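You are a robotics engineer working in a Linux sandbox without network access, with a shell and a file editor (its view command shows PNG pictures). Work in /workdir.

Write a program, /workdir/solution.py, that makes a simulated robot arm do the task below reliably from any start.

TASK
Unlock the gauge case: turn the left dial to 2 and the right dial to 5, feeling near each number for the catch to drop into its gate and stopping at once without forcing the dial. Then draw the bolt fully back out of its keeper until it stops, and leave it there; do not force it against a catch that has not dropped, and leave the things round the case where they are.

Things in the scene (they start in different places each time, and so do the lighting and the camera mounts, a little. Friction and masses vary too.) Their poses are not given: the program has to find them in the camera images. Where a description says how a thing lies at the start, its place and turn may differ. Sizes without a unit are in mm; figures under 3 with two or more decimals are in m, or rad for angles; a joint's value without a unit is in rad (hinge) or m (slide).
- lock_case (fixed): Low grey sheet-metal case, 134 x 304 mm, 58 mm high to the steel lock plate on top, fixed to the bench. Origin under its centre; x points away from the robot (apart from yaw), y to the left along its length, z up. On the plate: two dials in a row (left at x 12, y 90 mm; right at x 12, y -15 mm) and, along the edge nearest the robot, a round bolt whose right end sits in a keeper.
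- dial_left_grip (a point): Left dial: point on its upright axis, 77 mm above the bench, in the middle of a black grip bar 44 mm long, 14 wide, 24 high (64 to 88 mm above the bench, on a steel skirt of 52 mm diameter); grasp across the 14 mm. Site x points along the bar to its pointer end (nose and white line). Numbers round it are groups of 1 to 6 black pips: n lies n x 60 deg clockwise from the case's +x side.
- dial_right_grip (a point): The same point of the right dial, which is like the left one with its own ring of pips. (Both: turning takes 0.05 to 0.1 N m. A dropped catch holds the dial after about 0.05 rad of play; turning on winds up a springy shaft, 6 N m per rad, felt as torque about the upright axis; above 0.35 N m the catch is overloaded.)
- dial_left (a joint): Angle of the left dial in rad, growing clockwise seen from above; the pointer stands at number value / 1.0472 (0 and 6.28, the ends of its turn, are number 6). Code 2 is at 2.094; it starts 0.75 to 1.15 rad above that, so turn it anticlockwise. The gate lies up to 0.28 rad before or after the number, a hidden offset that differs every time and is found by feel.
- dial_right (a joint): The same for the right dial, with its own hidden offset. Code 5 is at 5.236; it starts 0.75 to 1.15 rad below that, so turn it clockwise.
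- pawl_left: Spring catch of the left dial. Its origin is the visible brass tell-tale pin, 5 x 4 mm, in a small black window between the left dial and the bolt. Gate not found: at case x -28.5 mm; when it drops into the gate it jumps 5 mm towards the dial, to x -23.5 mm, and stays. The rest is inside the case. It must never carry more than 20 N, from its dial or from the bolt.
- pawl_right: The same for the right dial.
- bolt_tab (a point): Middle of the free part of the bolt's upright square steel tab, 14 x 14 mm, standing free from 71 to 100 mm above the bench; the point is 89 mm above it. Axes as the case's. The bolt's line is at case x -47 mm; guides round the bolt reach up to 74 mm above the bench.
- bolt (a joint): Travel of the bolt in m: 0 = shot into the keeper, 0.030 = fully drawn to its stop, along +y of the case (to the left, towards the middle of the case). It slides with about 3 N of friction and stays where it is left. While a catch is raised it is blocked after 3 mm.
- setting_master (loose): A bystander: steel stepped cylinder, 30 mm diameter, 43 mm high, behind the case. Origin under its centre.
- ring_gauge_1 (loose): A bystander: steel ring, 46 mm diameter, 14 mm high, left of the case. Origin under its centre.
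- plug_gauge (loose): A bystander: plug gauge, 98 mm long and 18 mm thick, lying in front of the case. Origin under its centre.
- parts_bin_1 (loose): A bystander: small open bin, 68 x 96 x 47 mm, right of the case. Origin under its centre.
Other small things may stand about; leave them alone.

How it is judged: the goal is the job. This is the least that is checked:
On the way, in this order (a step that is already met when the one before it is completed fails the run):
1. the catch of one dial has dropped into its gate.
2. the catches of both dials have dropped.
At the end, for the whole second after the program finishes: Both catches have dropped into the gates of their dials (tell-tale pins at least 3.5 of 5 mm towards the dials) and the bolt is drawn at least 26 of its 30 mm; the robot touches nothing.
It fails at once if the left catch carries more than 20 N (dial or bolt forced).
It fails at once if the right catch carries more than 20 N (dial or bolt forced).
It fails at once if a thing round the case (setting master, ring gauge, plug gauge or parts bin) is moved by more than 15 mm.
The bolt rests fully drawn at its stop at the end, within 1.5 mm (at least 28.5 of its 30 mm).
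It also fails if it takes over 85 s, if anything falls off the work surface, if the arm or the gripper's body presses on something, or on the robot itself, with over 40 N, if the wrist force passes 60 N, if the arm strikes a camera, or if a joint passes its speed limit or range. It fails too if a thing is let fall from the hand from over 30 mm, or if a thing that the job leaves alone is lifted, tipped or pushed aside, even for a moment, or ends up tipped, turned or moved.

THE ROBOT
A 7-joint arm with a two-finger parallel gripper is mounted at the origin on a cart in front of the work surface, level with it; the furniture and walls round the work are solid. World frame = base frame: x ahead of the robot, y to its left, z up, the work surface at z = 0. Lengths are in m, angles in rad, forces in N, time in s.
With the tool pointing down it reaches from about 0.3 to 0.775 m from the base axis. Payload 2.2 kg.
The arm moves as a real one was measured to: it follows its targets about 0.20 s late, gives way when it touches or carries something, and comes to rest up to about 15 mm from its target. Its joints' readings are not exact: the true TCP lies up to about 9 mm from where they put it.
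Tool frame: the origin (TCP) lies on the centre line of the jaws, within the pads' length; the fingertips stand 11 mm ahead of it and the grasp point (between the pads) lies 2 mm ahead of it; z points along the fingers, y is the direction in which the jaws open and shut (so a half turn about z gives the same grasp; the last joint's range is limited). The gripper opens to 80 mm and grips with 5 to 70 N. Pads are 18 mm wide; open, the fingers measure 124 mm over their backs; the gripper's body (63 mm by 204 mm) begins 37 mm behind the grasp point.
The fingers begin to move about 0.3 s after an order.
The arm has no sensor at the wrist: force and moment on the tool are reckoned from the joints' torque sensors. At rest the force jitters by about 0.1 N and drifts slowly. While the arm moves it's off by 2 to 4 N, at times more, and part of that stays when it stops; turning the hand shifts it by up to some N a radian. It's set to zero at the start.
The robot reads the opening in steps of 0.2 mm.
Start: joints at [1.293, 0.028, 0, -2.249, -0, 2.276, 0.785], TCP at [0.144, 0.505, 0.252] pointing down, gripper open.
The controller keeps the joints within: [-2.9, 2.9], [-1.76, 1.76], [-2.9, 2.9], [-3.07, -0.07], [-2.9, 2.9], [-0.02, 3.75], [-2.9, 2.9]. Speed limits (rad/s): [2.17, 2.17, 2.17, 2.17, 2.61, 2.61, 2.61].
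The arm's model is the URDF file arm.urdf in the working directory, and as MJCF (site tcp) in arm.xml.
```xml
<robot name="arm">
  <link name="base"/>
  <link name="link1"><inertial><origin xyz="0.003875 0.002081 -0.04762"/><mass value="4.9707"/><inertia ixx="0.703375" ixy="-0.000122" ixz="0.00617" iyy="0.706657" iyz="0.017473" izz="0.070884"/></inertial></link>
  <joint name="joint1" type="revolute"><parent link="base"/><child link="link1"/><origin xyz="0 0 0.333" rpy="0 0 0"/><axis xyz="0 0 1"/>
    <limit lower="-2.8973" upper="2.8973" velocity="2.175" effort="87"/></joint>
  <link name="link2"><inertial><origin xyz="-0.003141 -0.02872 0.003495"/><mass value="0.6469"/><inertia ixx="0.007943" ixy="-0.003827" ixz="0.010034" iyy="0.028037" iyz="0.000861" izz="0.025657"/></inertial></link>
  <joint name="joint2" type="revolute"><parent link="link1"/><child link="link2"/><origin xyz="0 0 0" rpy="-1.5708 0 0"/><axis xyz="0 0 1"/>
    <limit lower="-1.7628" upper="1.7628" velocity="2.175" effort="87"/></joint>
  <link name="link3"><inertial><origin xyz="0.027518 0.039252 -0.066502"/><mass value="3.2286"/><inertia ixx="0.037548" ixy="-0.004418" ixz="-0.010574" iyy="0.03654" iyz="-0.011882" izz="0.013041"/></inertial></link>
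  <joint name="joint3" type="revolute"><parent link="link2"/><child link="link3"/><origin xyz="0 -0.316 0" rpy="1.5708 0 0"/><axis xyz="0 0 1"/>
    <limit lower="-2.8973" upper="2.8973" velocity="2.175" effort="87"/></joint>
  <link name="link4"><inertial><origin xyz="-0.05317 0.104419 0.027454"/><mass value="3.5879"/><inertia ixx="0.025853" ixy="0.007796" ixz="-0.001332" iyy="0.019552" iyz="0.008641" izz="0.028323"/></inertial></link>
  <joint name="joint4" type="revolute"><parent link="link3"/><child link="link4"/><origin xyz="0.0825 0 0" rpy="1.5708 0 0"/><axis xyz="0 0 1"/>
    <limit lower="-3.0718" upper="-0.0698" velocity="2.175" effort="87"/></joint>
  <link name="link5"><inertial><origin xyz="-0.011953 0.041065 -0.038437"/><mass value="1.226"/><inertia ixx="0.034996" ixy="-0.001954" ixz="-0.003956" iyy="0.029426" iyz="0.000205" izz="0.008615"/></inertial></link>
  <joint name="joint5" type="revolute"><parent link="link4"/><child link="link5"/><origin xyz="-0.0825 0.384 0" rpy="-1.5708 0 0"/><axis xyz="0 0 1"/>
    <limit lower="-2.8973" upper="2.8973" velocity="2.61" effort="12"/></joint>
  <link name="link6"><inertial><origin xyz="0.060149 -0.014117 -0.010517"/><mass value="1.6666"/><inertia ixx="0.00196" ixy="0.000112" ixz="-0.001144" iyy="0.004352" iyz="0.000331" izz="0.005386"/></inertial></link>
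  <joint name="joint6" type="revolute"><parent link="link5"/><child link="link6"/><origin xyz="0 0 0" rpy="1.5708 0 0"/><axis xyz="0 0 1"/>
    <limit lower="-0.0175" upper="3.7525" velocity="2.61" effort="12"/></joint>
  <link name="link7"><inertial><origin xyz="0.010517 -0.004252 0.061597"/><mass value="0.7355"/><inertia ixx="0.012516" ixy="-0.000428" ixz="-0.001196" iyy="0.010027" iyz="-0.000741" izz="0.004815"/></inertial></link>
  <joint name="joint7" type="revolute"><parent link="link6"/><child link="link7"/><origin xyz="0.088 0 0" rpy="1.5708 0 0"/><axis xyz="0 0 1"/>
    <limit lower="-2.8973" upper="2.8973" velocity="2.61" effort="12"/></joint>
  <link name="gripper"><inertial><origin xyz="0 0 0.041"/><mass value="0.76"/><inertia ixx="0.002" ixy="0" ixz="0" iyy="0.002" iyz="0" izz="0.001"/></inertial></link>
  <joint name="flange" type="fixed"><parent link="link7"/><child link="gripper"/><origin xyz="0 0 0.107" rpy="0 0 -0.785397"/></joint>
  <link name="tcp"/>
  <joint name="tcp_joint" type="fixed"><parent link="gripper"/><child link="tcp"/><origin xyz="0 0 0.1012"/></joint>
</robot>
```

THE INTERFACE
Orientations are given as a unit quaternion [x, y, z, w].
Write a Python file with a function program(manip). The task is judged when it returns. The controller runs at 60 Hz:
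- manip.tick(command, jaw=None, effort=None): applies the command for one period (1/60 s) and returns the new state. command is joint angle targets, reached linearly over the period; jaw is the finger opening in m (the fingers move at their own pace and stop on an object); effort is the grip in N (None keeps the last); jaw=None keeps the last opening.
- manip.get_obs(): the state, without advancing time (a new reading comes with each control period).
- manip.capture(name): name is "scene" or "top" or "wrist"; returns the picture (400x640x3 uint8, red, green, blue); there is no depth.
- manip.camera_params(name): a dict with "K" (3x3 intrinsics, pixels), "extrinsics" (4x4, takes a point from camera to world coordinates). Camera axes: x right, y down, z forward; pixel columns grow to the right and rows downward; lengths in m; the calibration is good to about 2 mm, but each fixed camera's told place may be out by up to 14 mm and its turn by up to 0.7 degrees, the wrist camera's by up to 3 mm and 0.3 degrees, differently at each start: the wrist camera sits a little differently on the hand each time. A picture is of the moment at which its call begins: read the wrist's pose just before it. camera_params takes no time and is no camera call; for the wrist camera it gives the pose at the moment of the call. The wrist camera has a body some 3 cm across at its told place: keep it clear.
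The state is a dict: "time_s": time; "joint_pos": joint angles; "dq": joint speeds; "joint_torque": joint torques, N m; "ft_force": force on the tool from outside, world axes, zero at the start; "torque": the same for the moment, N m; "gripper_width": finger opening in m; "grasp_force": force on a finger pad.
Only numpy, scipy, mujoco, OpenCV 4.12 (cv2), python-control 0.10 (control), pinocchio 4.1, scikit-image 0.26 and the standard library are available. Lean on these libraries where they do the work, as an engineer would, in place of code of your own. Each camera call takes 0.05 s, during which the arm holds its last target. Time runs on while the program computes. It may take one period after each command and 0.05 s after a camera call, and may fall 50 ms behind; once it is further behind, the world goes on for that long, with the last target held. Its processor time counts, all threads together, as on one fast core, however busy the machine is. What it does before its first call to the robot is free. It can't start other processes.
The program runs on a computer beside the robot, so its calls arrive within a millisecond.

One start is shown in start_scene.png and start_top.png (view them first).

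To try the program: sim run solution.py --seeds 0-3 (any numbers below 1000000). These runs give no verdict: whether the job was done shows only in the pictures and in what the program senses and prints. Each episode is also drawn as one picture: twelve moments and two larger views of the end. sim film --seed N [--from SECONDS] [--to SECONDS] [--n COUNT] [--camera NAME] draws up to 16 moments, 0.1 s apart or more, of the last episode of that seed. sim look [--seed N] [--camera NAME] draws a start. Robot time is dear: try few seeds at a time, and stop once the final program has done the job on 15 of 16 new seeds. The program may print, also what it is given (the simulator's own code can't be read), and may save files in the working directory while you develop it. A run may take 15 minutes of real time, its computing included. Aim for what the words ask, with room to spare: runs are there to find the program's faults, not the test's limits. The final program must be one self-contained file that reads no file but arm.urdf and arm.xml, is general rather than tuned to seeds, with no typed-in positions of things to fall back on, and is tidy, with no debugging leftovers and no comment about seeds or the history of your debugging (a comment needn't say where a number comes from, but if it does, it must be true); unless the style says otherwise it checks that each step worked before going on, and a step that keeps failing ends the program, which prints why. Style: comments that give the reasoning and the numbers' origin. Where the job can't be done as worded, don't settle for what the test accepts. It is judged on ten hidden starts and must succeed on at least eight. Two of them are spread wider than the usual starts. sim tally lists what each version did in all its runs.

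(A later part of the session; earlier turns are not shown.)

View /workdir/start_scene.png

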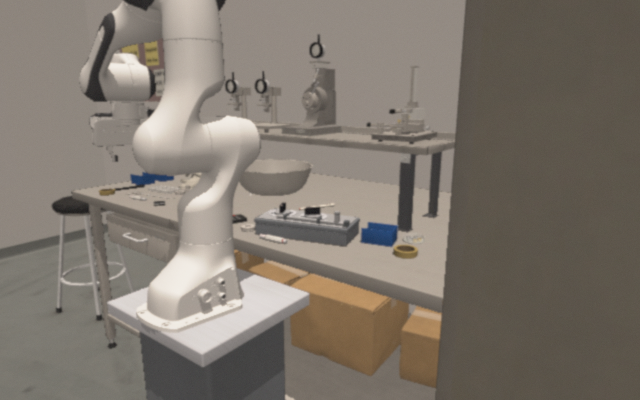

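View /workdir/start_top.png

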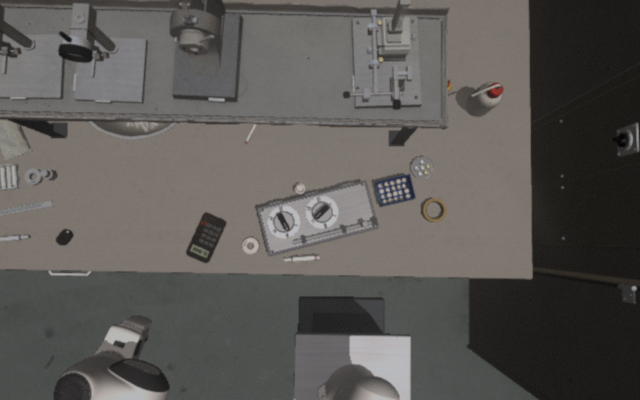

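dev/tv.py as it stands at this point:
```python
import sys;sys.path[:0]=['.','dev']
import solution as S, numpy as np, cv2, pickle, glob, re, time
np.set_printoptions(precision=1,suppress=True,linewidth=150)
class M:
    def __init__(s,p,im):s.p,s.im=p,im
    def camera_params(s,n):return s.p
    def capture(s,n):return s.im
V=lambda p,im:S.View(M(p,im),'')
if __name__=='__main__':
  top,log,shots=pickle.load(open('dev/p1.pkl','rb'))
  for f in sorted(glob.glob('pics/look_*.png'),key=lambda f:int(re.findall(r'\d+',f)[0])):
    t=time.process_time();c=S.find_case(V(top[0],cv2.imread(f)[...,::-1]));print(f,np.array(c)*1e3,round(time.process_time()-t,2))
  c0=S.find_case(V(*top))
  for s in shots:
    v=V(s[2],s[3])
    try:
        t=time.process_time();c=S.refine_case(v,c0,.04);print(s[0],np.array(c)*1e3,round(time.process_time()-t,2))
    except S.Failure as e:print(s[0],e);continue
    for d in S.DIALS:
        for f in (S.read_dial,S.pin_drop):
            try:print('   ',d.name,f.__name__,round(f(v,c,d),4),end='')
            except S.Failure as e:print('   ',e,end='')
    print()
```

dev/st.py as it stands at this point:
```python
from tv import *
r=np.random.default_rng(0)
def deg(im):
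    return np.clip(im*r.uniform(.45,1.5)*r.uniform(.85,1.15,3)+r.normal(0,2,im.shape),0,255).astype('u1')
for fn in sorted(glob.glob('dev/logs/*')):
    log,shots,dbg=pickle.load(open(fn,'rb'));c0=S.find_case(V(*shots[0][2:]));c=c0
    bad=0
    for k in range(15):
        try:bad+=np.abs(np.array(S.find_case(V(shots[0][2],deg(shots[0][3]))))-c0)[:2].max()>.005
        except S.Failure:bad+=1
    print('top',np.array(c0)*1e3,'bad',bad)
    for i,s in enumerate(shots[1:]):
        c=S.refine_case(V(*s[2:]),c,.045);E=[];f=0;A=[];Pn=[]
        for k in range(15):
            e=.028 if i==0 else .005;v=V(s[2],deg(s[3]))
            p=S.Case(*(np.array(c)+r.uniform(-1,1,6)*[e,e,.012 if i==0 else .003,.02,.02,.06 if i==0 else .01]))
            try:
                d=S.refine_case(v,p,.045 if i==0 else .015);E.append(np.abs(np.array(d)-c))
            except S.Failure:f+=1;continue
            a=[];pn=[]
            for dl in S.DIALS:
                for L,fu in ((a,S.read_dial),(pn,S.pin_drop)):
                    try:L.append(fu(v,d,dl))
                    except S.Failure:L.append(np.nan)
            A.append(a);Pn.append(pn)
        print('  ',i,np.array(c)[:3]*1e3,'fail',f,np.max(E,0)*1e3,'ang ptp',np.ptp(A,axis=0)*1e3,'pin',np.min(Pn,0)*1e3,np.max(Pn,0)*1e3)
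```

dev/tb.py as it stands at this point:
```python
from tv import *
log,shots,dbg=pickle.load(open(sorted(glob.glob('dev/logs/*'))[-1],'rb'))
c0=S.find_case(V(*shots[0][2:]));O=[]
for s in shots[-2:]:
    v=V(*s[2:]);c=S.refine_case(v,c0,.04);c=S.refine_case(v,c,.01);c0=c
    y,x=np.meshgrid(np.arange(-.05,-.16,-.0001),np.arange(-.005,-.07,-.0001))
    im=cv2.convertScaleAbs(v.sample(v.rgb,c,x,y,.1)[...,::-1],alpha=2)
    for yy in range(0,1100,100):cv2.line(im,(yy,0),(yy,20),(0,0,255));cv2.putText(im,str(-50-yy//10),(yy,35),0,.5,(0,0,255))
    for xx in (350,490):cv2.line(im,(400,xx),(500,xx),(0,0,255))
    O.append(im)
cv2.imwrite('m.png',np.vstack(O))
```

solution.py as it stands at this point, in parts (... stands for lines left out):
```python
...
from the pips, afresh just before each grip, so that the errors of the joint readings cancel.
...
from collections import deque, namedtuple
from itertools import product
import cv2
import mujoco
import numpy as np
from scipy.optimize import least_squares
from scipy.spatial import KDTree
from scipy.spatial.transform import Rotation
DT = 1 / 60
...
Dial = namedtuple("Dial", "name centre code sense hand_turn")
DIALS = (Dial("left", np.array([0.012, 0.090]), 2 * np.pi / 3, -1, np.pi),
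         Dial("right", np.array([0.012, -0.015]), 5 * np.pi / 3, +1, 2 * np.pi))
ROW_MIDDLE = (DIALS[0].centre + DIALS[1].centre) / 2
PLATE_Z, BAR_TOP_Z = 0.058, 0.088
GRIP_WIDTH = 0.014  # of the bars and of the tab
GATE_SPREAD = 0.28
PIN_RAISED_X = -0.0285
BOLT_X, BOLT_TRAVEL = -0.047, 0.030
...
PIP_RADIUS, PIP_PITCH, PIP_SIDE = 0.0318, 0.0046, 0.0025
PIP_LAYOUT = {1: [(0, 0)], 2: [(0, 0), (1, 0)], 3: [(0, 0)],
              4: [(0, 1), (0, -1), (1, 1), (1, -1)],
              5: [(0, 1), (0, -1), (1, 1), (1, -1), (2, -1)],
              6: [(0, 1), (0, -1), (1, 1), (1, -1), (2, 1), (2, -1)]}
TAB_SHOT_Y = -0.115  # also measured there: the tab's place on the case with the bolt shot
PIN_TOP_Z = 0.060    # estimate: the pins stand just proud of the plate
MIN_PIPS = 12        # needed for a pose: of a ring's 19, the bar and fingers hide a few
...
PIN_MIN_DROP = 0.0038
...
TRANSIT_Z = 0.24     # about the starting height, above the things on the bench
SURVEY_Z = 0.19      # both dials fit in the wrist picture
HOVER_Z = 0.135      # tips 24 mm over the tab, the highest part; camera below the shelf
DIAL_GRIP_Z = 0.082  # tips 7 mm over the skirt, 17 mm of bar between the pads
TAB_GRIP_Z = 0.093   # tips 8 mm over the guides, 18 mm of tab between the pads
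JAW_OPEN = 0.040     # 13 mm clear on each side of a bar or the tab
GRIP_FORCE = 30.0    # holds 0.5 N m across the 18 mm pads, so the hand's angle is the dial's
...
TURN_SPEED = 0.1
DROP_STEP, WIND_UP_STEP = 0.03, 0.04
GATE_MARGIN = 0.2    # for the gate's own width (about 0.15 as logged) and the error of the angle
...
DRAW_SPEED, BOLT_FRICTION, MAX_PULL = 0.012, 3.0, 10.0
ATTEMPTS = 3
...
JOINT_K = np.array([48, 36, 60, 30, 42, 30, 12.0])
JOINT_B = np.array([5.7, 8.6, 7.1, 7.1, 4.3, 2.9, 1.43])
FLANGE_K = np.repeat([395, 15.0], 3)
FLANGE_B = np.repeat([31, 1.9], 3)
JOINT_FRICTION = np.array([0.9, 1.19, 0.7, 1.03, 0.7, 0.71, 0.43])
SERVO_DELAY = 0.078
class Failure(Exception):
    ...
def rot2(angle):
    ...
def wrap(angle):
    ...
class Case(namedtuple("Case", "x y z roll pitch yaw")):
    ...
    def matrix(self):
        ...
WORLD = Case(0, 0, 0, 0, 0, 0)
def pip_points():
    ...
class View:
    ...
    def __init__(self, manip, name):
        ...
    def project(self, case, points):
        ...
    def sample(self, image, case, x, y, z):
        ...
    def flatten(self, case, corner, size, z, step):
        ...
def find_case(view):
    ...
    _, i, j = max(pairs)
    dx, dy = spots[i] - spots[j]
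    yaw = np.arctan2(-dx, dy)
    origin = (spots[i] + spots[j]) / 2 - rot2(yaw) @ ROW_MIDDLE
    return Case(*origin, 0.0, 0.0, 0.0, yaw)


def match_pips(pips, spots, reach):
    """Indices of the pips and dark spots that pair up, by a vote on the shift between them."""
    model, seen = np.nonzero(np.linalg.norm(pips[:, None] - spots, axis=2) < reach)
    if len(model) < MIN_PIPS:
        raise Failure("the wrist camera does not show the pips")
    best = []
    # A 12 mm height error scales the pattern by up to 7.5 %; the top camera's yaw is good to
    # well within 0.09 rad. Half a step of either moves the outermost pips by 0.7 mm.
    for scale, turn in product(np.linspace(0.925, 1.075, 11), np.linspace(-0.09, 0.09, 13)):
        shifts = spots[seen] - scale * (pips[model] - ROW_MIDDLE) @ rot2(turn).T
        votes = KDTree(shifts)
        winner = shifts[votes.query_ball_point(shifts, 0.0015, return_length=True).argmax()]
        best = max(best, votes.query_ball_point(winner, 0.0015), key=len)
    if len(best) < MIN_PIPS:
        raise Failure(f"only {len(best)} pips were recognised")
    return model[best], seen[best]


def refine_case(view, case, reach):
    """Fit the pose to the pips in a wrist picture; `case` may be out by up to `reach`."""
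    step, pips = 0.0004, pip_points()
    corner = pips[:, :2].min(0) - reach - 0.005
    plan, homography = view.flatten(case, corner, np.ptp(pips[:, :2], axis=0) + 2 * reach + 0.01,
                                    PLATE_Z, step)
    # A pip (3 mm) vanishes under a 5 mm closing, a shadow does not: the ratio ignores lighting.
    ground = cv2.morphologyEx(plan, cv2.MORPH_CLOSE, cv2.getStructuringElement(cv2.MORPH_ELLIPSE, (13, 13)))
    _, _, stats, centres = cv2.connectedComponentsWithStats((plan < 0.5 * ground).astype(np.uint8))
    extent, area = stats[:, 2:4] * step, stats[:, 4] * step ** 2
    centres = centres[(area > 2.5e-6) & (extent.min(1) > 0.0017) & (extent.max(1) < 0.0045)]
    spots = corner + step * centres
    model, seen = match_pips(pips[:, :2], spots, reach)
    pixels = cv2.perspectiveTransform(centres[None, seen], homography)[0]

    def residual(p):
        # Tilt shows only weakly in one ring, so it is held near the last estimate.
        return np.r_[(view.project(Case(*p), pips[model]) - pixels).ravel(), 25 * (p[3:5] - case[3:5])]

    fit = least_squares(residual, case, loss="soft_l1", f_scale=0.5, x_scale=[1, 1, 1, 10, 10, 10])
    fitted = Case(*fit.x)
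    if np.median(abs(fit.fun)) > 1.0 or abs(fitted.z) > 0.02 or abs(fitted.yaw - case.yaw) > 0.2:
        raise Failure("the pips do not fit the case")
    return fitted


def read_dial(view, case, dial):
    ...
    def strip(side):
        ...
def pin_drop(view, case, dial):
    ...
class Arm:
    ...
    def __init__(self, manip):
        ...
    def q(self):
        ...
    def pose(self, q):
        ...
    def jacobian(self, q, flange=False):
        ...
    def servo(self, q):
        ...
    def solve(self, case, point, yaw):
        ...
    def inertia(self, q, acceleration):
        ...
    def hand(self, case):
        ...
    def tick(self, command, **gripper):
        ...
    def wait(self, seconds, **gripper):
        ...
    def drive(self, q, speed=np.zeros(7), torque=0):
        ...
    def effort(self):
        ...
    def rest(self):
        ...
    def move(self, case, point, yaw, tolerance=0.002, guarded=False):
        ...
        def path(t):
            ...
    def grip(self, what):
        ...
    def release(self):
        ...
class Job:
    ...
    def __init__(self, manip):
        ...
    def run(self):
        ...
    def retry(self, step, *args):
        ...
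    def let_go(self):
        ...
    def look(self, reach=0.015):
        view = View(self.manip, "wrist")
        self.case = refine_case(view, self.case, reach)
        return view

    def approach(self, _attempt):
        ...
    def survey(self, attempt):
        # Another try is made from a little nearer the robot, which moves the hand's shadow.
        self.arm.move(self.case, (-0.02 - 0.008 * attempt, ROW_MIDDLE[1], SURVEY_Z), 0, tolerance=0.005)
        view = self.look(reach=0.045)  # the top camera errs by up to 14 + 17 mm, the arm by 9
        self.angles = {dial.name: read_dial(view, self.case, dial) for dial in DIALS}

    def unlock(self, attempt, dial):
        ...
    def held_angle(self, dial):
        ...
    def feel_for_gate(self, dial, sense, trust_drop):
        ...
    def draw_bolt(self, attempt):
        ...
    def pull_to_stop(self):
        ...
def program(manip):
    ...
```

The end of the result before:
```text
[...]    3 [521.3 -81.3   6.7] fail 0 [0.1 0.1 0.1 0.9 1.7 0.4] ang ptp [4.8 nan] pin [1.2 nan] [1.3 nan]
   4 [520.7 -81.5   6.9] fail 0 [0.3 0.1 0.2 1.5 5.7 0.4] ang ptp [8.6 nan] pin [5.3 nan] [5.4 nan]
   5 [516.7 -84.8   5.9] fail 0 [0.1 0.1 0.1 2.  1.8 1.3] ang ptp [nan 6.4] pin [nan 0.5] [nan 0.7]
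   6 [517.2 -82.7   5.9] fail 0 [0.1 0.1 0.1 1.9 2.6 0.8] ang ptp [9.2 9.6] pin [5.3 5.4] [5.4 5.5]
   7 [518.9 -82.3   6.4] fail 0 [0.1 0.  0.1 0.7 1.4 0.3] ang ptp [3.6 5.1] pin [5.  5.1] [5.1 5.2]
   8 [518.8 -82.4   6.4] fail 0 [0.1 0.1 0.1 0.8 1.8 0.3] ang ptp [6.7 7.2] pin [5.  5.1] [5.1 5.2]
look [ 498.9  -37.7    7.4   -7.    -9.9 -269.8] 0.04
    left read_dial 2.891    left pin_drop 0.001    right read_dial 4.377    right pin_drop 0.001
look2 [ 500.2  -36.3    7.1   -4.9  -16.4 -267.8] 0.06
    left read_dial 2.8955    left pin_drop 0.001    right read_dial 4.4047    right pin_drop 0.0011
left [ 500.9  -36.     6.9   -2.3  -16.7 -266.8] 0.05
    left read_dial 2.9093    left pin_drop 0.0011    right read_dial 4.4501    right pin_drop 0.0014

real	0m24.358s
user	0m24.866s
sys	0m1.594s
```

```bash
cd /workdir; python - <<'E'
s=open('/workdir/solution.py').read()
a='''        view = self.look(reach=0.045)  # the top camera errs by up to 14 + 17 mm, the arm by 9
'''
assert a in s
s=s.replace(a,'''        # The top camera errs by up to 14 + 17 mm, the arm by 9; yaw and parallax add some more.
        view = self.look(reach=0.055)
''')
open('/workdir/solution.py','w').write(s)
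E
sed -i 's/\.045 if i==0/.055 if i==0/' dev/st.py; python dev/st.py | grep -o 'fail [0-9]*' | sort | uniq -c; sim run solution.py --seeds 1000-1003
```

```text
     29 fail 0
      1 fail 1
seed 1000: ran (45.58 s)
  peaks (forces smoothed over 0.04 s; joint_speed as a share of its limit): {'wrist_N': 9.17, 'joint_speed': 0.58}
  printed:
    left dial: felt the catch drop at 2.397 rad; pin in by 5.4 mm
    right dial: felt the catch drop at 5.289 rad; pin in by 5.3 mm
    bolt: drawn by 30.5 mm
    Done: both catches are in and the bolt is at its stop.
seed 1001: ran (46.92 s)
  peaks (forces smoothed over 0.04 s; joint_speed as a share of its limit): {'wrist_N': 9.0, 'joint_speed': 0.58}
  printed:
    left dial: felt the catch drop at 2.227 rad; pin in by 5.3 mm
    right dial: felt the catch drop at 5.402 rad; pin in by 5.4 mm
    bolt: drawn by 30.5 mm
    Done: both catches are in and the bolt is at its stop.
seed 1002: ran (45.83 s)
  peaks (forces smoothed over 0.04 s; joint_speed as a share of its limit): {'wrist_N': 9.06, 'joint_speed': 0.58}
  printed:
    left dial: felt the catch drop at 2.087 rad; pin in by 5.4 mm
    right dial: felt the catch drop at 5.390 rad; pin in by 5.4 mm
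    bolt: drawn by 30.6 mm
    Done: both catches are in and the bolt is at its stop.
seed 1003: ran (47.23 s)
  peaks (forces smoothed over 0.04 s; joint_speed as a share of its limit): {'wrist_N': 9.03, 'joint_speed': 0.58}
  printed:
    left dial: felt the catch drop at 1.905 rad; pin in by 5.3 mm
    right dial: felt the catch drop at 5.389 rad; pin in by 5.4 mm
    bolt: drawn by 30.6 mm
    Done: both catches are in and the bolt is at its stop.
seed 1000 drawn, picture: /workdir/pics/film_11_1000.png
seed 1001 drawn, picture: /workdir/pics/film_11_1001.png
seed 1002 drawn, picture: /workdir/pics/film_11_1002.png
seed 1003 drawn, picture: /workdir/pics/film_11_1003.png
4 run
```

```bash
cd /workdir; sed 's/except S.Failure:f+=1;continue/except S.Failure as ex:f+=1;print("FAIL",ex,(np.array(p)-c)*1e3,v.grey.mean());cv2.imwrite("m.png",v.rgb[...,::-1]);continue/' dev/st.py > dev/st2.py; python dev/st2.py | grep FAIL
```

View /workdir/m.png

View /workdir/pics/film_11_1001.png

```text
FAIL only 10 pips were recognised [-14.6  -6.4   9.2   8.2  12.8  17. ] 199.93024
[ WARN:0@7.650] global loadsave.cpp:1063 imwrite_ Unsupported depth image for selected encoder is fallbacked to CV_8U.
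```

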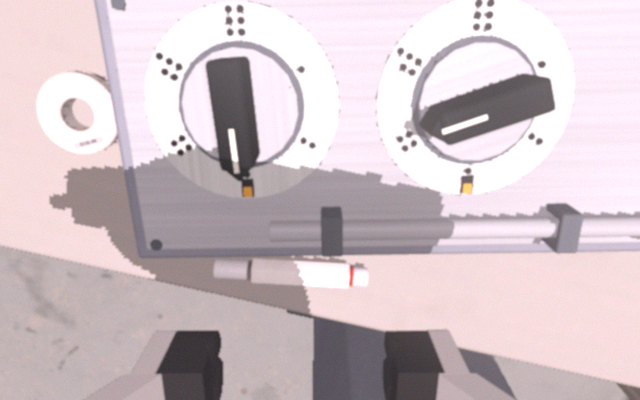

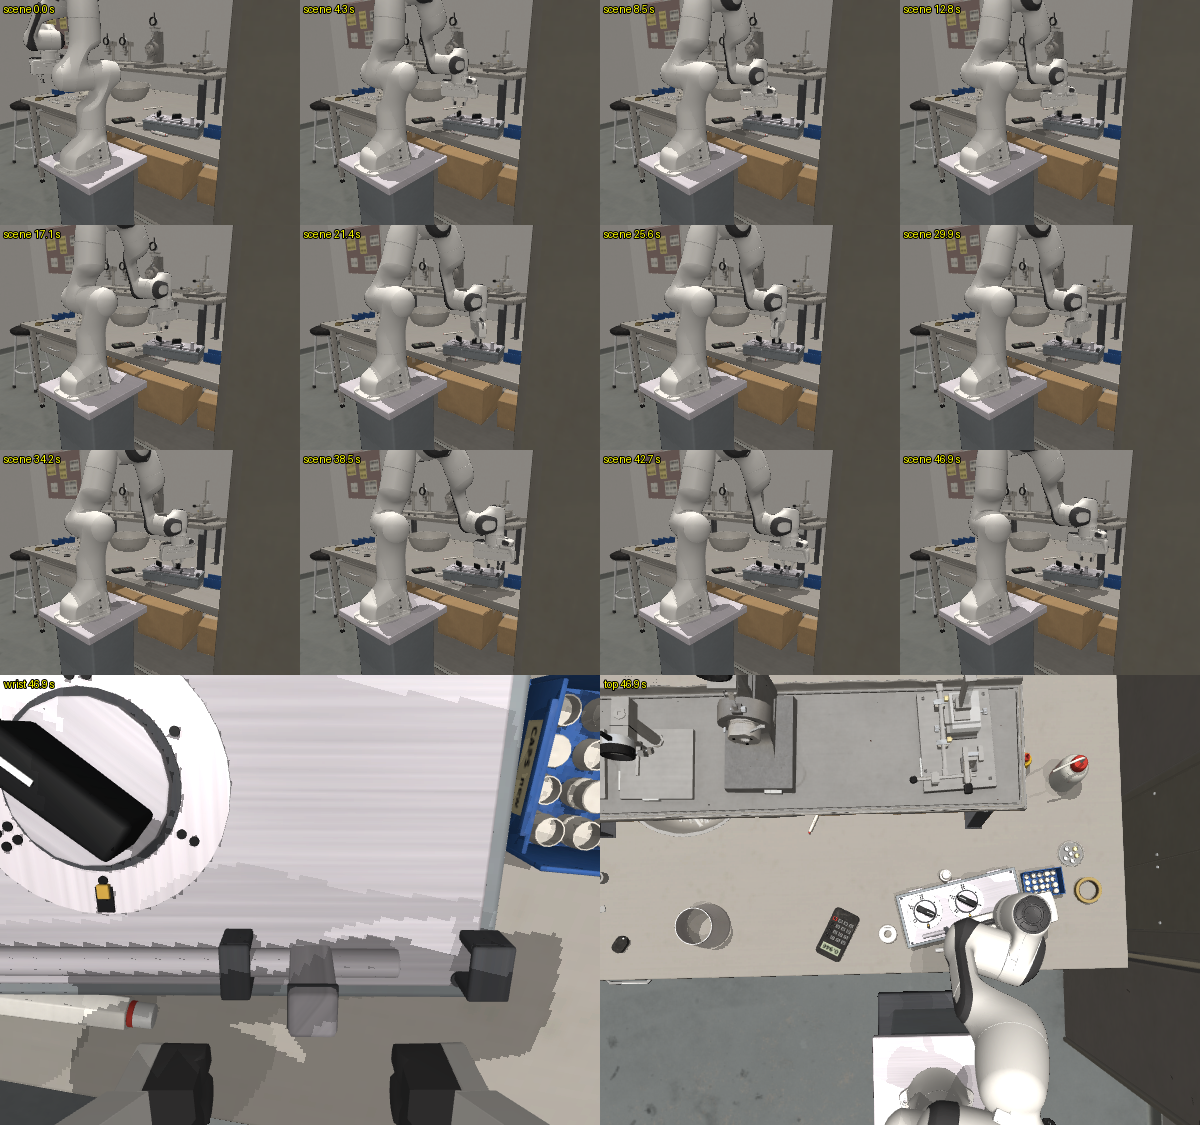

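```bash
cd /workdir; cat > dev/th.py <<'E'
from tv import *
src=open('solution.py').read();r=np.random.default_rng(0);D=[]
for fn in sorted(glob.glob('dev/logs/*')):
    log,shots,dbg=pickle.load(open(fn,'rb'));c=S.find_case(V(*shots[0][2:]))
    for s in shots[1:]:c=S.refine_case(V(*s[2:]),c,.055);D.append((s,c))
for th in (.5,.6,.65,.7,.75):
    G={};exec(src.replace('0.5 * ground',f'{th} * ground'),G);mp=G['match_pips'];N=[]
    def m2(*a):
        N.append(0);o=mp(*a);N[-1]=len(o[0]);return o
    G['match_pips']=m2;out=[]
    for g in (.4,1,1.4,1.8):
        N.clear();E=[]
        for s,c in D:
            try:E.append(abs(np.array(G['refine_case'](V(s[2],np.clip(s[3]*float(g)+r.normal(0,2,s[3].shape),0,255)),c,.015))-c)[:3].max())
            except G['Failure']:pass
        out.append((g,min(N),round(np.mean(N),1).item(),round(max(E)*1e3,1).item()))
    print(th,out)
E
python dev/th.py
```

```text
0.5 [(0.4, 20, 28.4, 0.2), (1, 17, 28.2, 0.2), (1.4, 16, 27.8, 0.2), (1.8, 0, 20.9, 0.2)]
0.6 [(0.4, 20, 29.0, 0.2), (1, 20, 29.1, 0.5), (1.4, 20, 29.1, 0.5), (1.8, 20, 27.4, 0.3)]
0.65 [(0.4, 20, 29.0, 0.3), (1, 20, 29.0, 0.8), (1.4, 20, 29.0, 0.8), (1.8, 20, 29.0, 0.8)]
0.7 [(0.4, 20, 28.7, 0.3), (1, 20, 28.7, 0.3), (1.4, 20, 28.6, 0.3), (1.8, 20, 29.2, 0.4)]
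0.75 [(0.4, 18, 28.0, 0.5), (1, 18, 28.1, 0.3), (1.4, 18, 28.3, 0.2), (1.8, 20, 28.7, 0.3)]
```

```bash
cd /workdir; python - <<'E'
s=open('/workdir/solution.py').read()
s=s.replace("plan < 0.5 * ground","plan < 0.7 * ground")
a="a shadow does not: the ratio ignores lighting.\n"
assert a in s
s=s.replace(a,a+"    # It is set as high as 0.7 because bright light clips the white ring and pales the pips.\n")
open('/workdir/solution.py','w').write(s)
E
sed -i 's/uniform(.45,1.5)/uniform(.45,1.7)/' dev/st.py; python dev/st.py > dev/st.out; grep -o 'fail [0-9]*\|bad [0-9]*' dev/st.out| sort | uniq -c; grep -o 'pin.*' dev/st.out | tr '\n' ';'; echo; sim run solution.py --seeds 2000-2007
```

```text
      4 bad 0
     30 fail 0
pin [1.  0.9] [1.3 1.2];pin [1.1 1.3] [1.3 1.4];pin [5.3 nan] [5.4 nan];pin [nan 0.6] [nan 0.7];pin [5.2 5.2] [5.4 5.4];pin [5.1 5.1] [5.2 5.2];pin [5.1 5.1] [5.2 5.3];pin [0.9 0.8] [1. 1.];pin [nan 1.1] [nan 1.3];pin [5.3 nan] [5.3 nan];pin [nan 0.6] [nan 0.7];pin [nan 5.1] [nan 5.2];pin [5.2 5.3] [5.3 5.3];pin [5.2 5.2] [5.3 5.3];pin [1. 1.] [1.1 1.2];pin [nan 1.1] [nan 1.2];pin [5.2 nan] [5.3 nan];pin [nan 0.6] [nan 0.7];pin [5.1 5.2] [5.3 5.7];pin [5.1 5. ] [5.2 5.1];pin [5.2 5.1] [5.2 5.2];pin [0.9 1. ] [1.  1.2];pin [nan 1.2] [nan 1.4];pin [1.2 nan] [1.4 nan];pin [1.2 nan] [1.3 nan];pin [5.2 nan] [5.5 nan];pin [nan 0.5] [nan 0.7];pin [5.3 5.3] [5.4 5.5];pin [5.  5.1] [5.1 5.2];pin [5.  5.1] [5.1 5.2];
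seed 2000: ran (47.17 s)
  peaks (forces smoothed over 0.04 s; joint_speed as a share of its limit): {'wrist_N': 9.51, 'joint_speed': 0.58}
  printed:
    left dial: felt the catch drop at 2.061 rad; pin in by 5.4 mm
    right dial: felt the catch drop at 5.374 rad; pin in by 5.5 mm
    bolt: drawn by 30.5 mm
    Done: both catches are in and the bolt is at its stop.
seed 2001: ran (46.08 s)
  peaks (forces smoothed over 0.04 s; joint_speed as a share of its limit): {'wrist_N': 8.94, 'joint_speed': 0.58}
  printed:
    left dial: felt the catch drop at 2.364 rad; pin in by 5.4 mm
    right dial: felt the catch drop at 5.140 rad; pin in by 5.3 mm
    bolt: drawn by 30.3 mm
    Done: both catches are in and the bolt is at its stop.
seed 2002: ran (44.07 s)
  peaks (forces smoothed over 0.04 s; joint_speed as a share of its limit): {'wrist_N': 9.06, 'joint_speed': 0.58}
  printed:
    left dial: felt the catch drop at 1.995 rad; pin in by 5.2 mm
    right dial: felt the catch drop at 5.131 rad; pin in by 5.3 mm
    bolt: drawn by 30.5 mm
    Done: both catches are in and the bolt is at its stop.
seed 2003: ran (41.52 s)
  peaks (forces smoothed over 0.04 s; joint_speed as a share of its limit): {'wrist_N': 8.89, 'joint_speed': 0.58}
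  printed:
    left dial: felt the catch drop at 2.015 rad; pin in by 5.3 mm
    right dial: felt the catch drop at 5.094 rad; pin in by 5.3 mm
    bolt: drawn by 30.5 mm
    Done: both catches are in and the bolt is at its stop.
seed 2004: ran (43.97 s)
  peaks (forces smoothed over 0.04 s; joint_speed as a share of its limit): {'wrist_N': 9.24, 'joint_speed': 0.58}
  printed:
    left dial: felt the catch drop at 2.151 rad; pin in by 5.4 mm
    right dial: felt the catch drop at 4.960 rad; pin in by 5.2 mm
    bolt: drawn by 30.5 mm
    Done: both catches are in and the bolt is at its stop.
seed 2005: ran (42.75 s)
  peaks (forces smoothed over 0.04 s; joint_speed as a share of its limit): {'wrist_N': 9.01, 'joint_speed': 0.57}
  printed:
    left dial: felt the catch drop at 2.068 rad; pin in by 5.3 mm
    right dial: felt the catch drop at 4.948 rad; pin in by 5.2 mm
    bolt: drawn by 30.5 mm
    Done: both catches are in and the bolt is at its stop.
seed 2006: ran (48.73 s)
  peaks (forces smoothed over 0.04 s; joint_speed as a share of its limit): {'wrist_N': 10.18, 'joint_speed': 0.58}
  printed:
    left dial: felt the catch drop at 1.947 rad; pin in by 5.1 mm
    right dial: felt the catch drop at 5.359 rad; pin in by 5.4 mm
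    bolt: drawn by 30.4 mm
    Done: both catches are in and the bolt is at its stop.
seed 2007: ran (44.48 s)
  peaks (forces smoothed over 0.04 s; joint_speed as a share of its limit): {'wrist_N': 8.93, 'joint_speed': 0.57}
  printed:
    left dial: felt the catch drop at 2.337 rad; pin in by 5.4 mm
    right dial: felt the catch drop at 5.171 rad; pin in by 5.3 mm
    bolt: drawn by 30.6 mm
    Done: both catches are in and the bolt is at its stop.
seed 2000 drawn, picture: /workdir/pics/film_19_2000.png
seed 2001 drawn, picture: /workdir/pics/film_19_2001.png
seed 2002 drawn, picture: /workdir/pics/film_19_2002.png
seed 2003 drawn, picture: /workdir/pics/film_19_2003.png
seed 2004 drawn, picture: /workdir/pics/film_19_2004.png
seed 2005 drawn, picture: /workdir/pics/film_19_2005.png
seed 2006 drawn, picture: /workdir/pics/film_19_2006.png
seed 2007 drawn, picture: /workdir/pics/film_19_2007.png
8 run
```

```bash
cd /workdir; sim run solution.py --seeds 2008-2015 | grep -v drawn,; sim tally; python - <<'E'
import cv2,glob,numpy as np
fs=[glob.glob(f'pics/film_*_{s}.png')[0] for s in range(2000,2016)]
ims=[cv2.imread(f) for f in fs]
W=[cv2.resize(i[675:,:600],(480,360),interpolation=cv2.INTER_AREA) for i in ims]
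cv2.imwrite('m.png',np.vstack([np.hstack(W[i:i+4]) for i in range(0,16,4)]))
T=[cv2.resize(i[790:1000,800:1150],(480,288),interpolation=cv2.INTER_CUBIC) for i in ims]
cv2.imwrite('m2.png',np.vstack([np.hstack(T[i:i+4]) for i in range(0,16,4)]))
E
```

View /workdir/m.png

View /workdir/m2.png

```text
seed 2008: ran (42.07 s)
  peaks (forces smoothed over 0.04 s; joint_speed as a share of its limit): {'wrist_N': 9.09, 'joint_speed': 0.58}
  printed:
    left dial: felt the catch drop at 2.309 rad; pin in by 5.4 mm
    right dial: felt the catch drop at 5.400 rad; pin in by 5.4 mm
    bolt: drawn by 30.5 mm
    Done: both catches are in and the bolt is at its stop.
seed 2009: ran (41.52 s)
  peaks (forces smoothed over 0.04 s; joint_speed as a share of its limit): {'wrist_N': 10.28, 'joint_speed': 0.58}
  printed:
    left dial: felt the catch drop at 2.218 rad; pin in by 5.3 mm
    right dial: felt the catch drop at 5.383 rad; pin in by 5.4 mm
    bolt: drawn by 30.5 mm
    Done: both catches are in and the bolt is at its stop.
seed 2010: ran (42.42 s)
  peaks (forces smoothed over 0.04 s; joint_speed as a share of its limit): {'wrist_N': 9.0, 'joint_speed': 0.57}
  printed:
    left dial: felt the catch drop at 2.094 rad; pin in by 5.4 mm
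    right dial: felt the catch drop at 5.254 rad; pin in by 5.3 mm
    bolt: drawn by 30.5 mm
    Done: both catches are in and the bolt is at its stop.
seed 2011: ran (42.52 s)
  peaks (forces smoothed over 0.04 s; joint_speed as a share of its limit): {'wrist_N': 9.09, 'joint_speed': 0.58}
  printed:
    left dial: felt the catch drop at 2.162 rad; pin in by 5.3 mm
    right dial: felt the catch drop at 5.011 rad; pin in by 5.2 mm
    bolt: drawn by 30.5 mm
    Done: both catches are in and the bolt is at its stop.
seed 2012: ran (42.02 s)
  peaks (forces smoothed over 0.04 s; joint_speed as a share of its limit): {'wrist_N': 8.96, 'joint_speed': 0.58}
  printed:
    left dial: felt the catch drop at 2.103 rad; pin in by 5.3 mm
    right dial: felt the catch drop at 4.907 rad; pin in by 5.2 mm
    bolt: drawn by 30.6 mm
    Done: both catches are in and the bolt is at its stop.
seed 2013: ran (41.25 s)
  peaks (forces smoothed over 0.04 s; joint_speed as a share of its limit): {'wrist_N': 8.59, 'joint_speed': 0.58}
  printed:
    left dial: felt the catch drop at 2.244 rad; pin in by 5.2 mm
    right dial: felt the catch drop at 4.954 rad; pin in by 5.1 mm
    bolt: drawn by 30.6 mm
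    Done: both catches are in and the bolt is at its stop.
seed 2014: ran (44.57 s)
  peaks (forces smoothed over 0.04 s; joint_speed as a share of its limit): {'wrist_N': 9.05, 'joint_speed': 0.57}
  printed:
    left dial: felt the catch drop at 2.196 rad; pin in by 5.4 mm
    right dial: felt the catch drop at 5.084 rad; pin in by 5.2 mm
    bolt: drawn by 30.6 mm
    Done: both catches are in and the bolt is at its stop.
seed 2015: ran (45.62 s)
  peaks (forces smoothed over 0.04 s; joint_speed as a share of its limit): {'wrist_N': 8.84, 'joint_speed': 0.58}
  printed:
    left dial: felt the catch drop at 1.881 rad; pin in by 5.3 mm
    right dial: felt the catch drop at 5.255 rad; pin in by 5.4 mm
    bolt: drawn by 30.4 mm
    Done: both catches are in and the bolt is at its stop.
8 run
version 1, dev/p0.py: 1 runs, on seeds 0; peak wrist force 0 N, highest fall 0 mm, largest shift of a thing to be left alone 0 mm
version 2, dev/p1.py: 1 runs, on seeds 0; peak wrist force 1 N, highest fall 0 mm, largest shift of a thing to be left alone 0 mm
version 3, dev/rec.py: 1 runs, on seeds 0; peak wrist force 9 N, highest fall 0 mm, largest shift of a thing to be left alone 0 mm
version 4, dev/rec.py: 3 runs, on seeds 0-2; peak wrist force 10 N, highest fall 0 mm, largest shift of a thing to be left alone 0 mm
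version 5, dev/fault.py: 1 runs, on seeds 25; peak wrist force 9 N, highest fall 0 mm, largest shift of a thing to be left alone 0 mm
version 6, solution.py: 4 runs, on seeds 1000-1003; peak wrist force 9 N, highest fall 0 mm, largest shift of a thing to be left alone 0 mm
version 7, solution.py as it stands: 16 runs, on seeds 2000-2015; peak wrist force 10 N, highest fall 0 mm, largest shift of a thing to be left alone 0 mm
```

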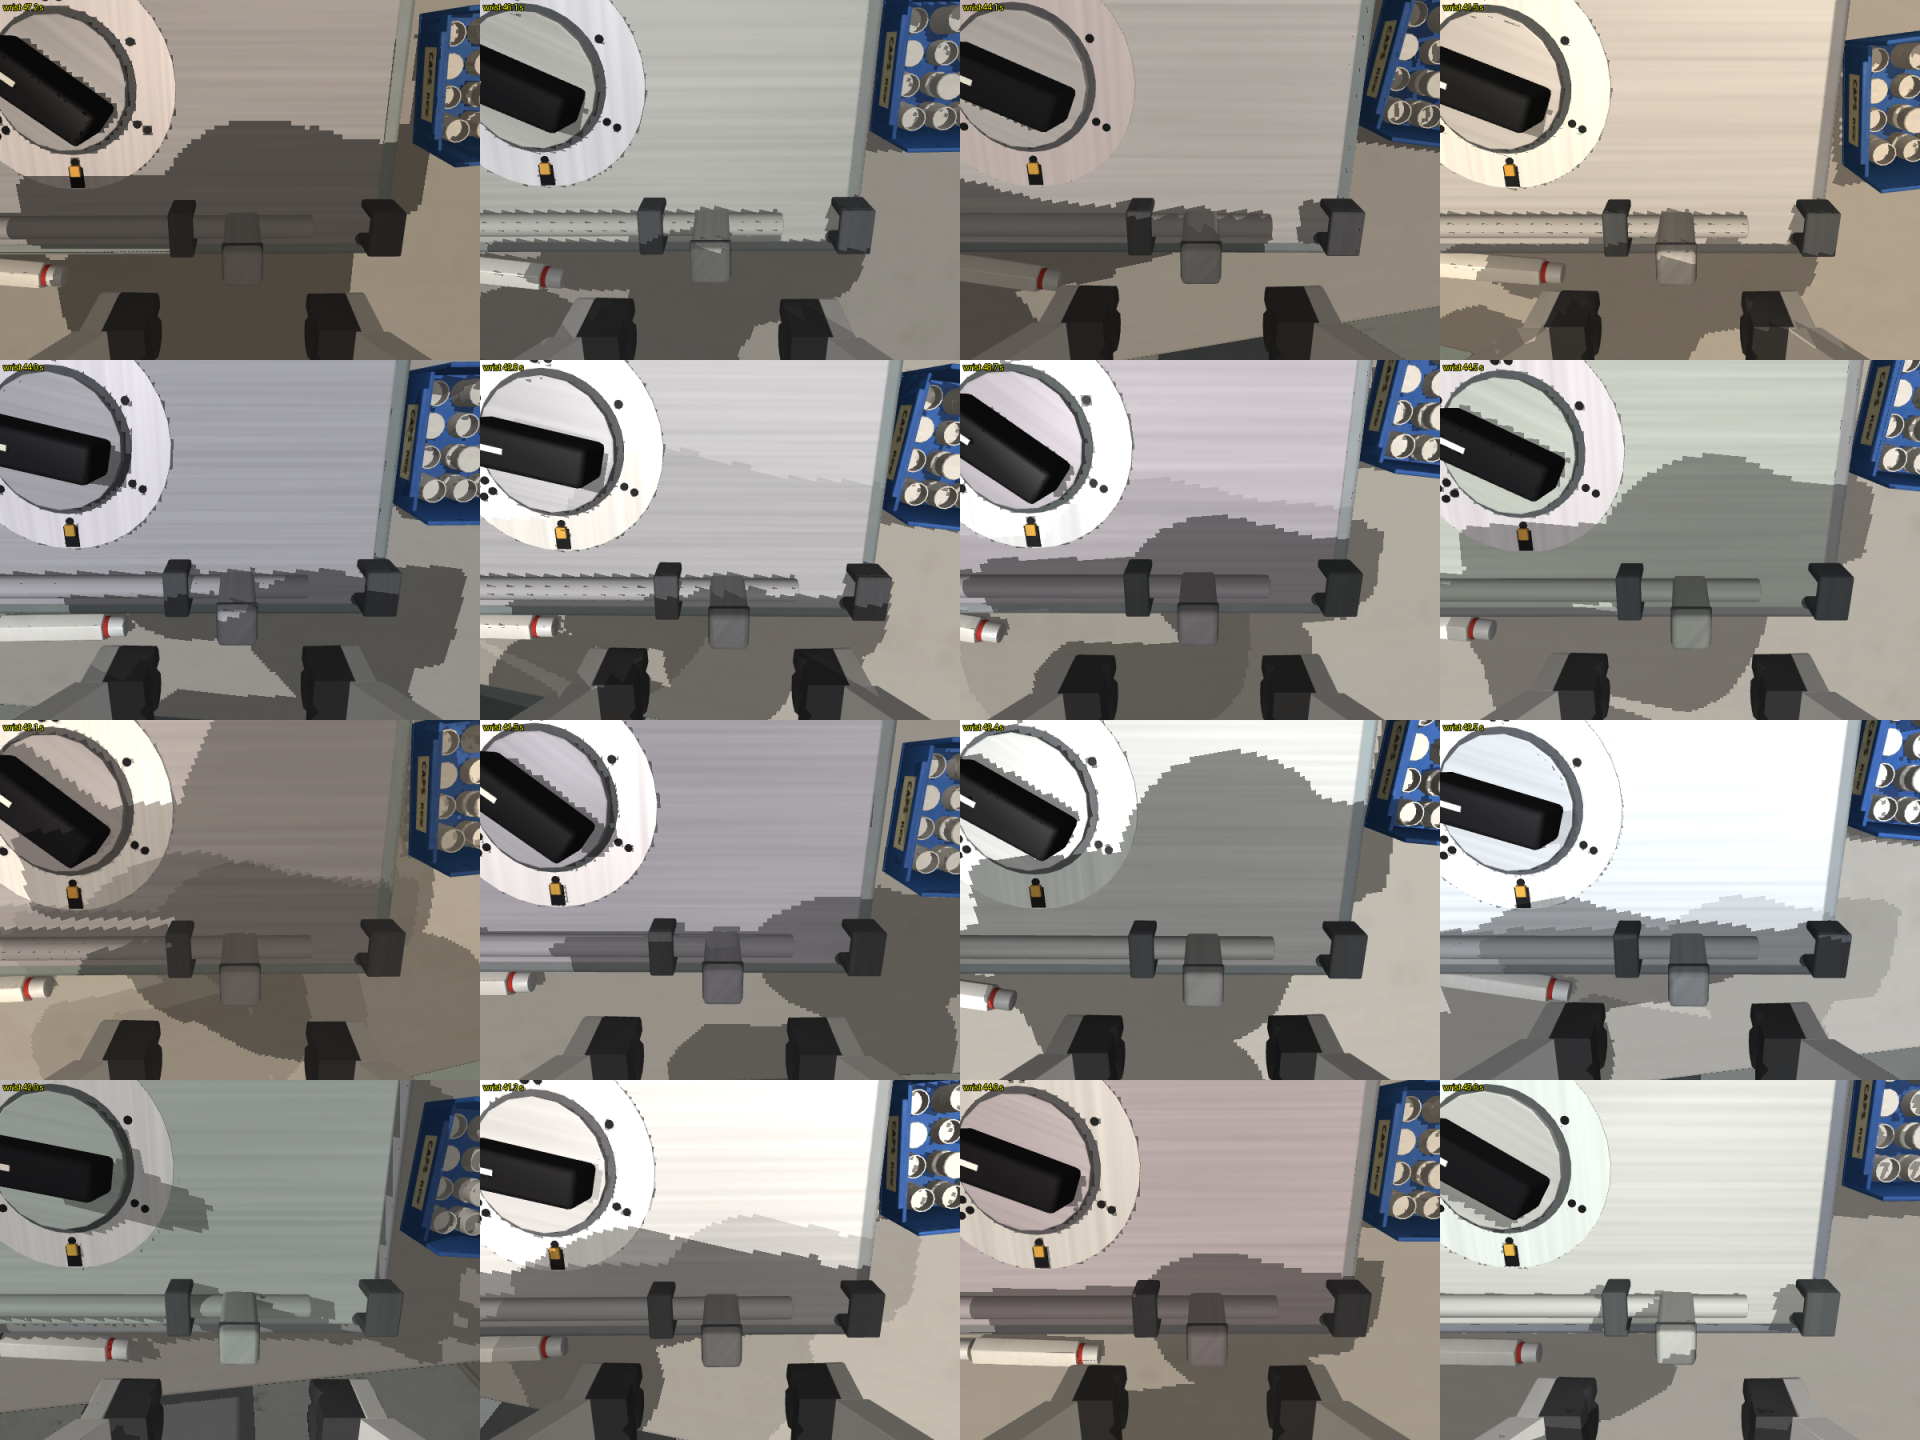

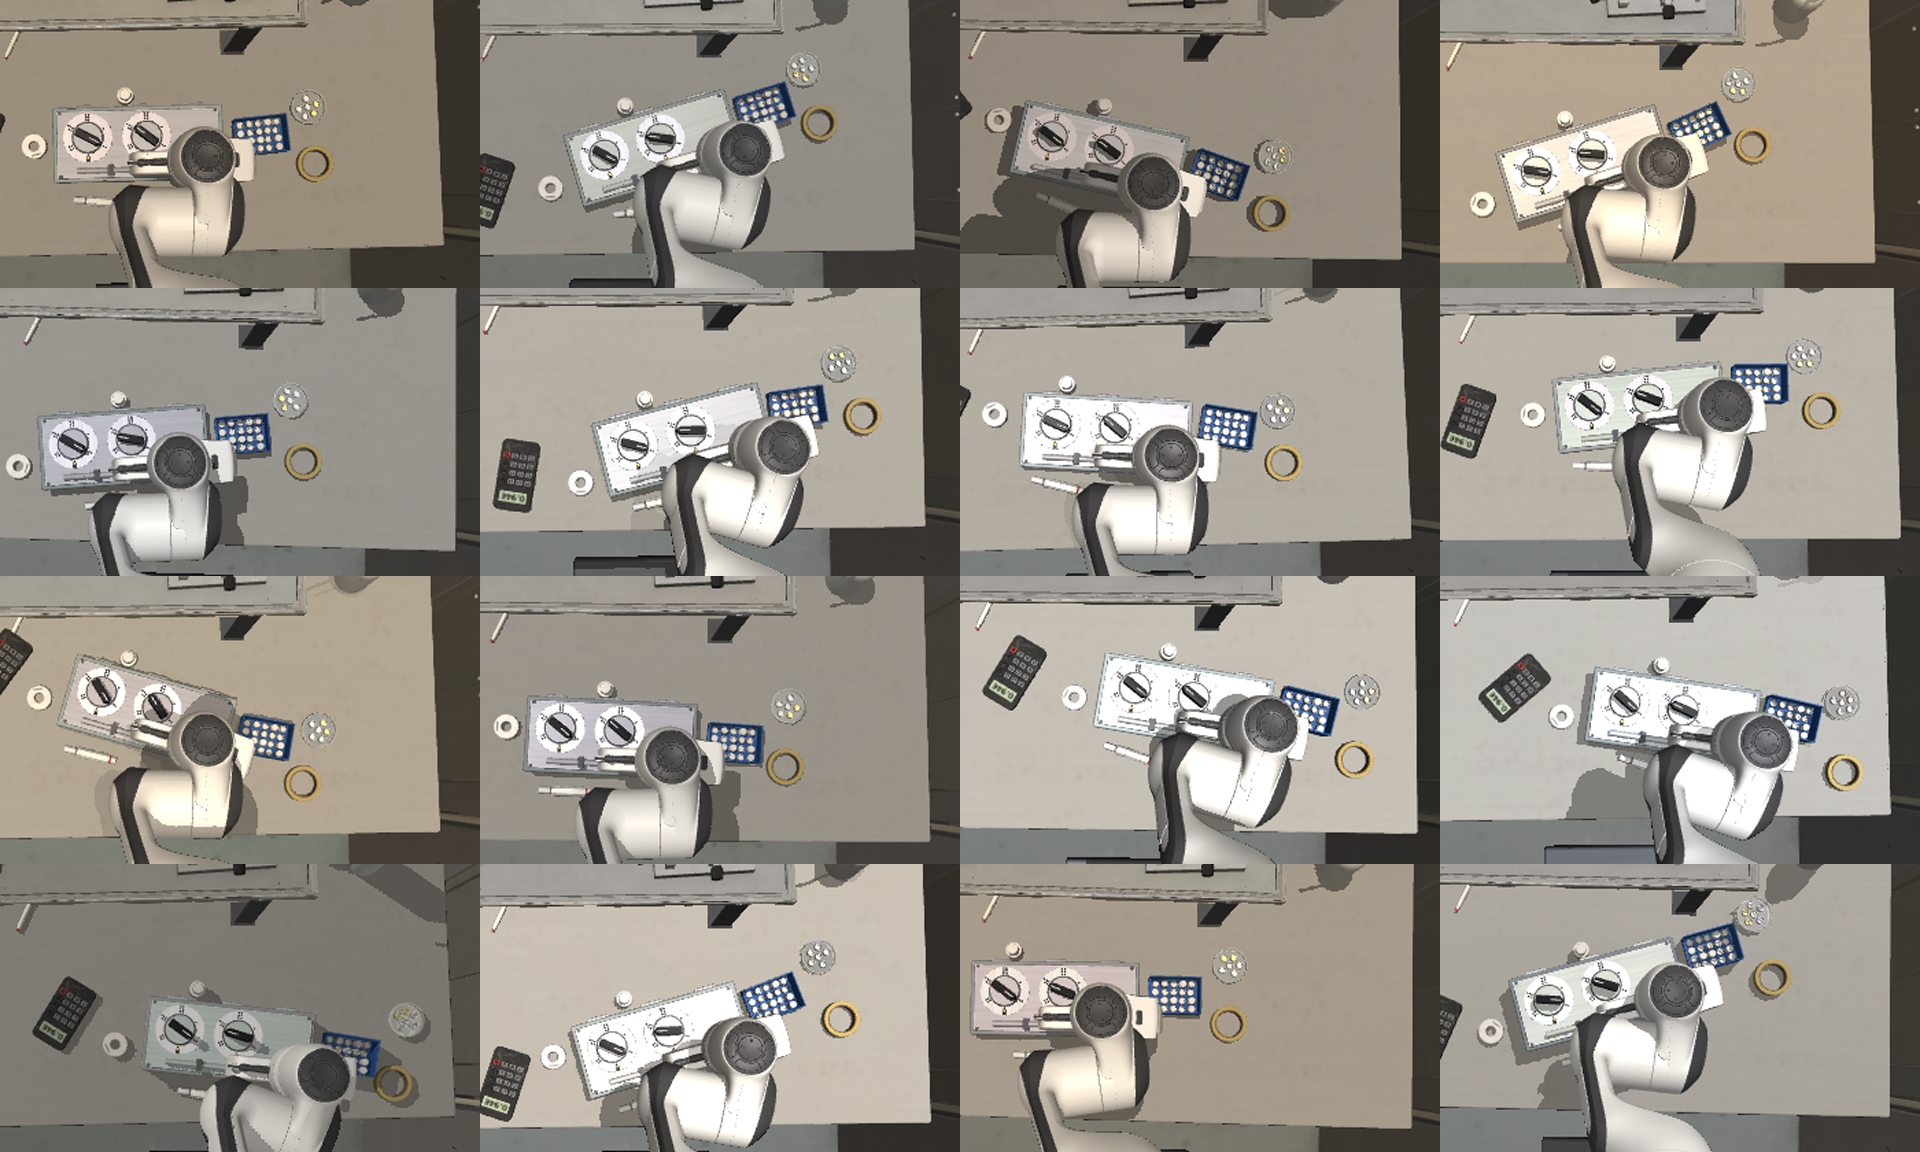

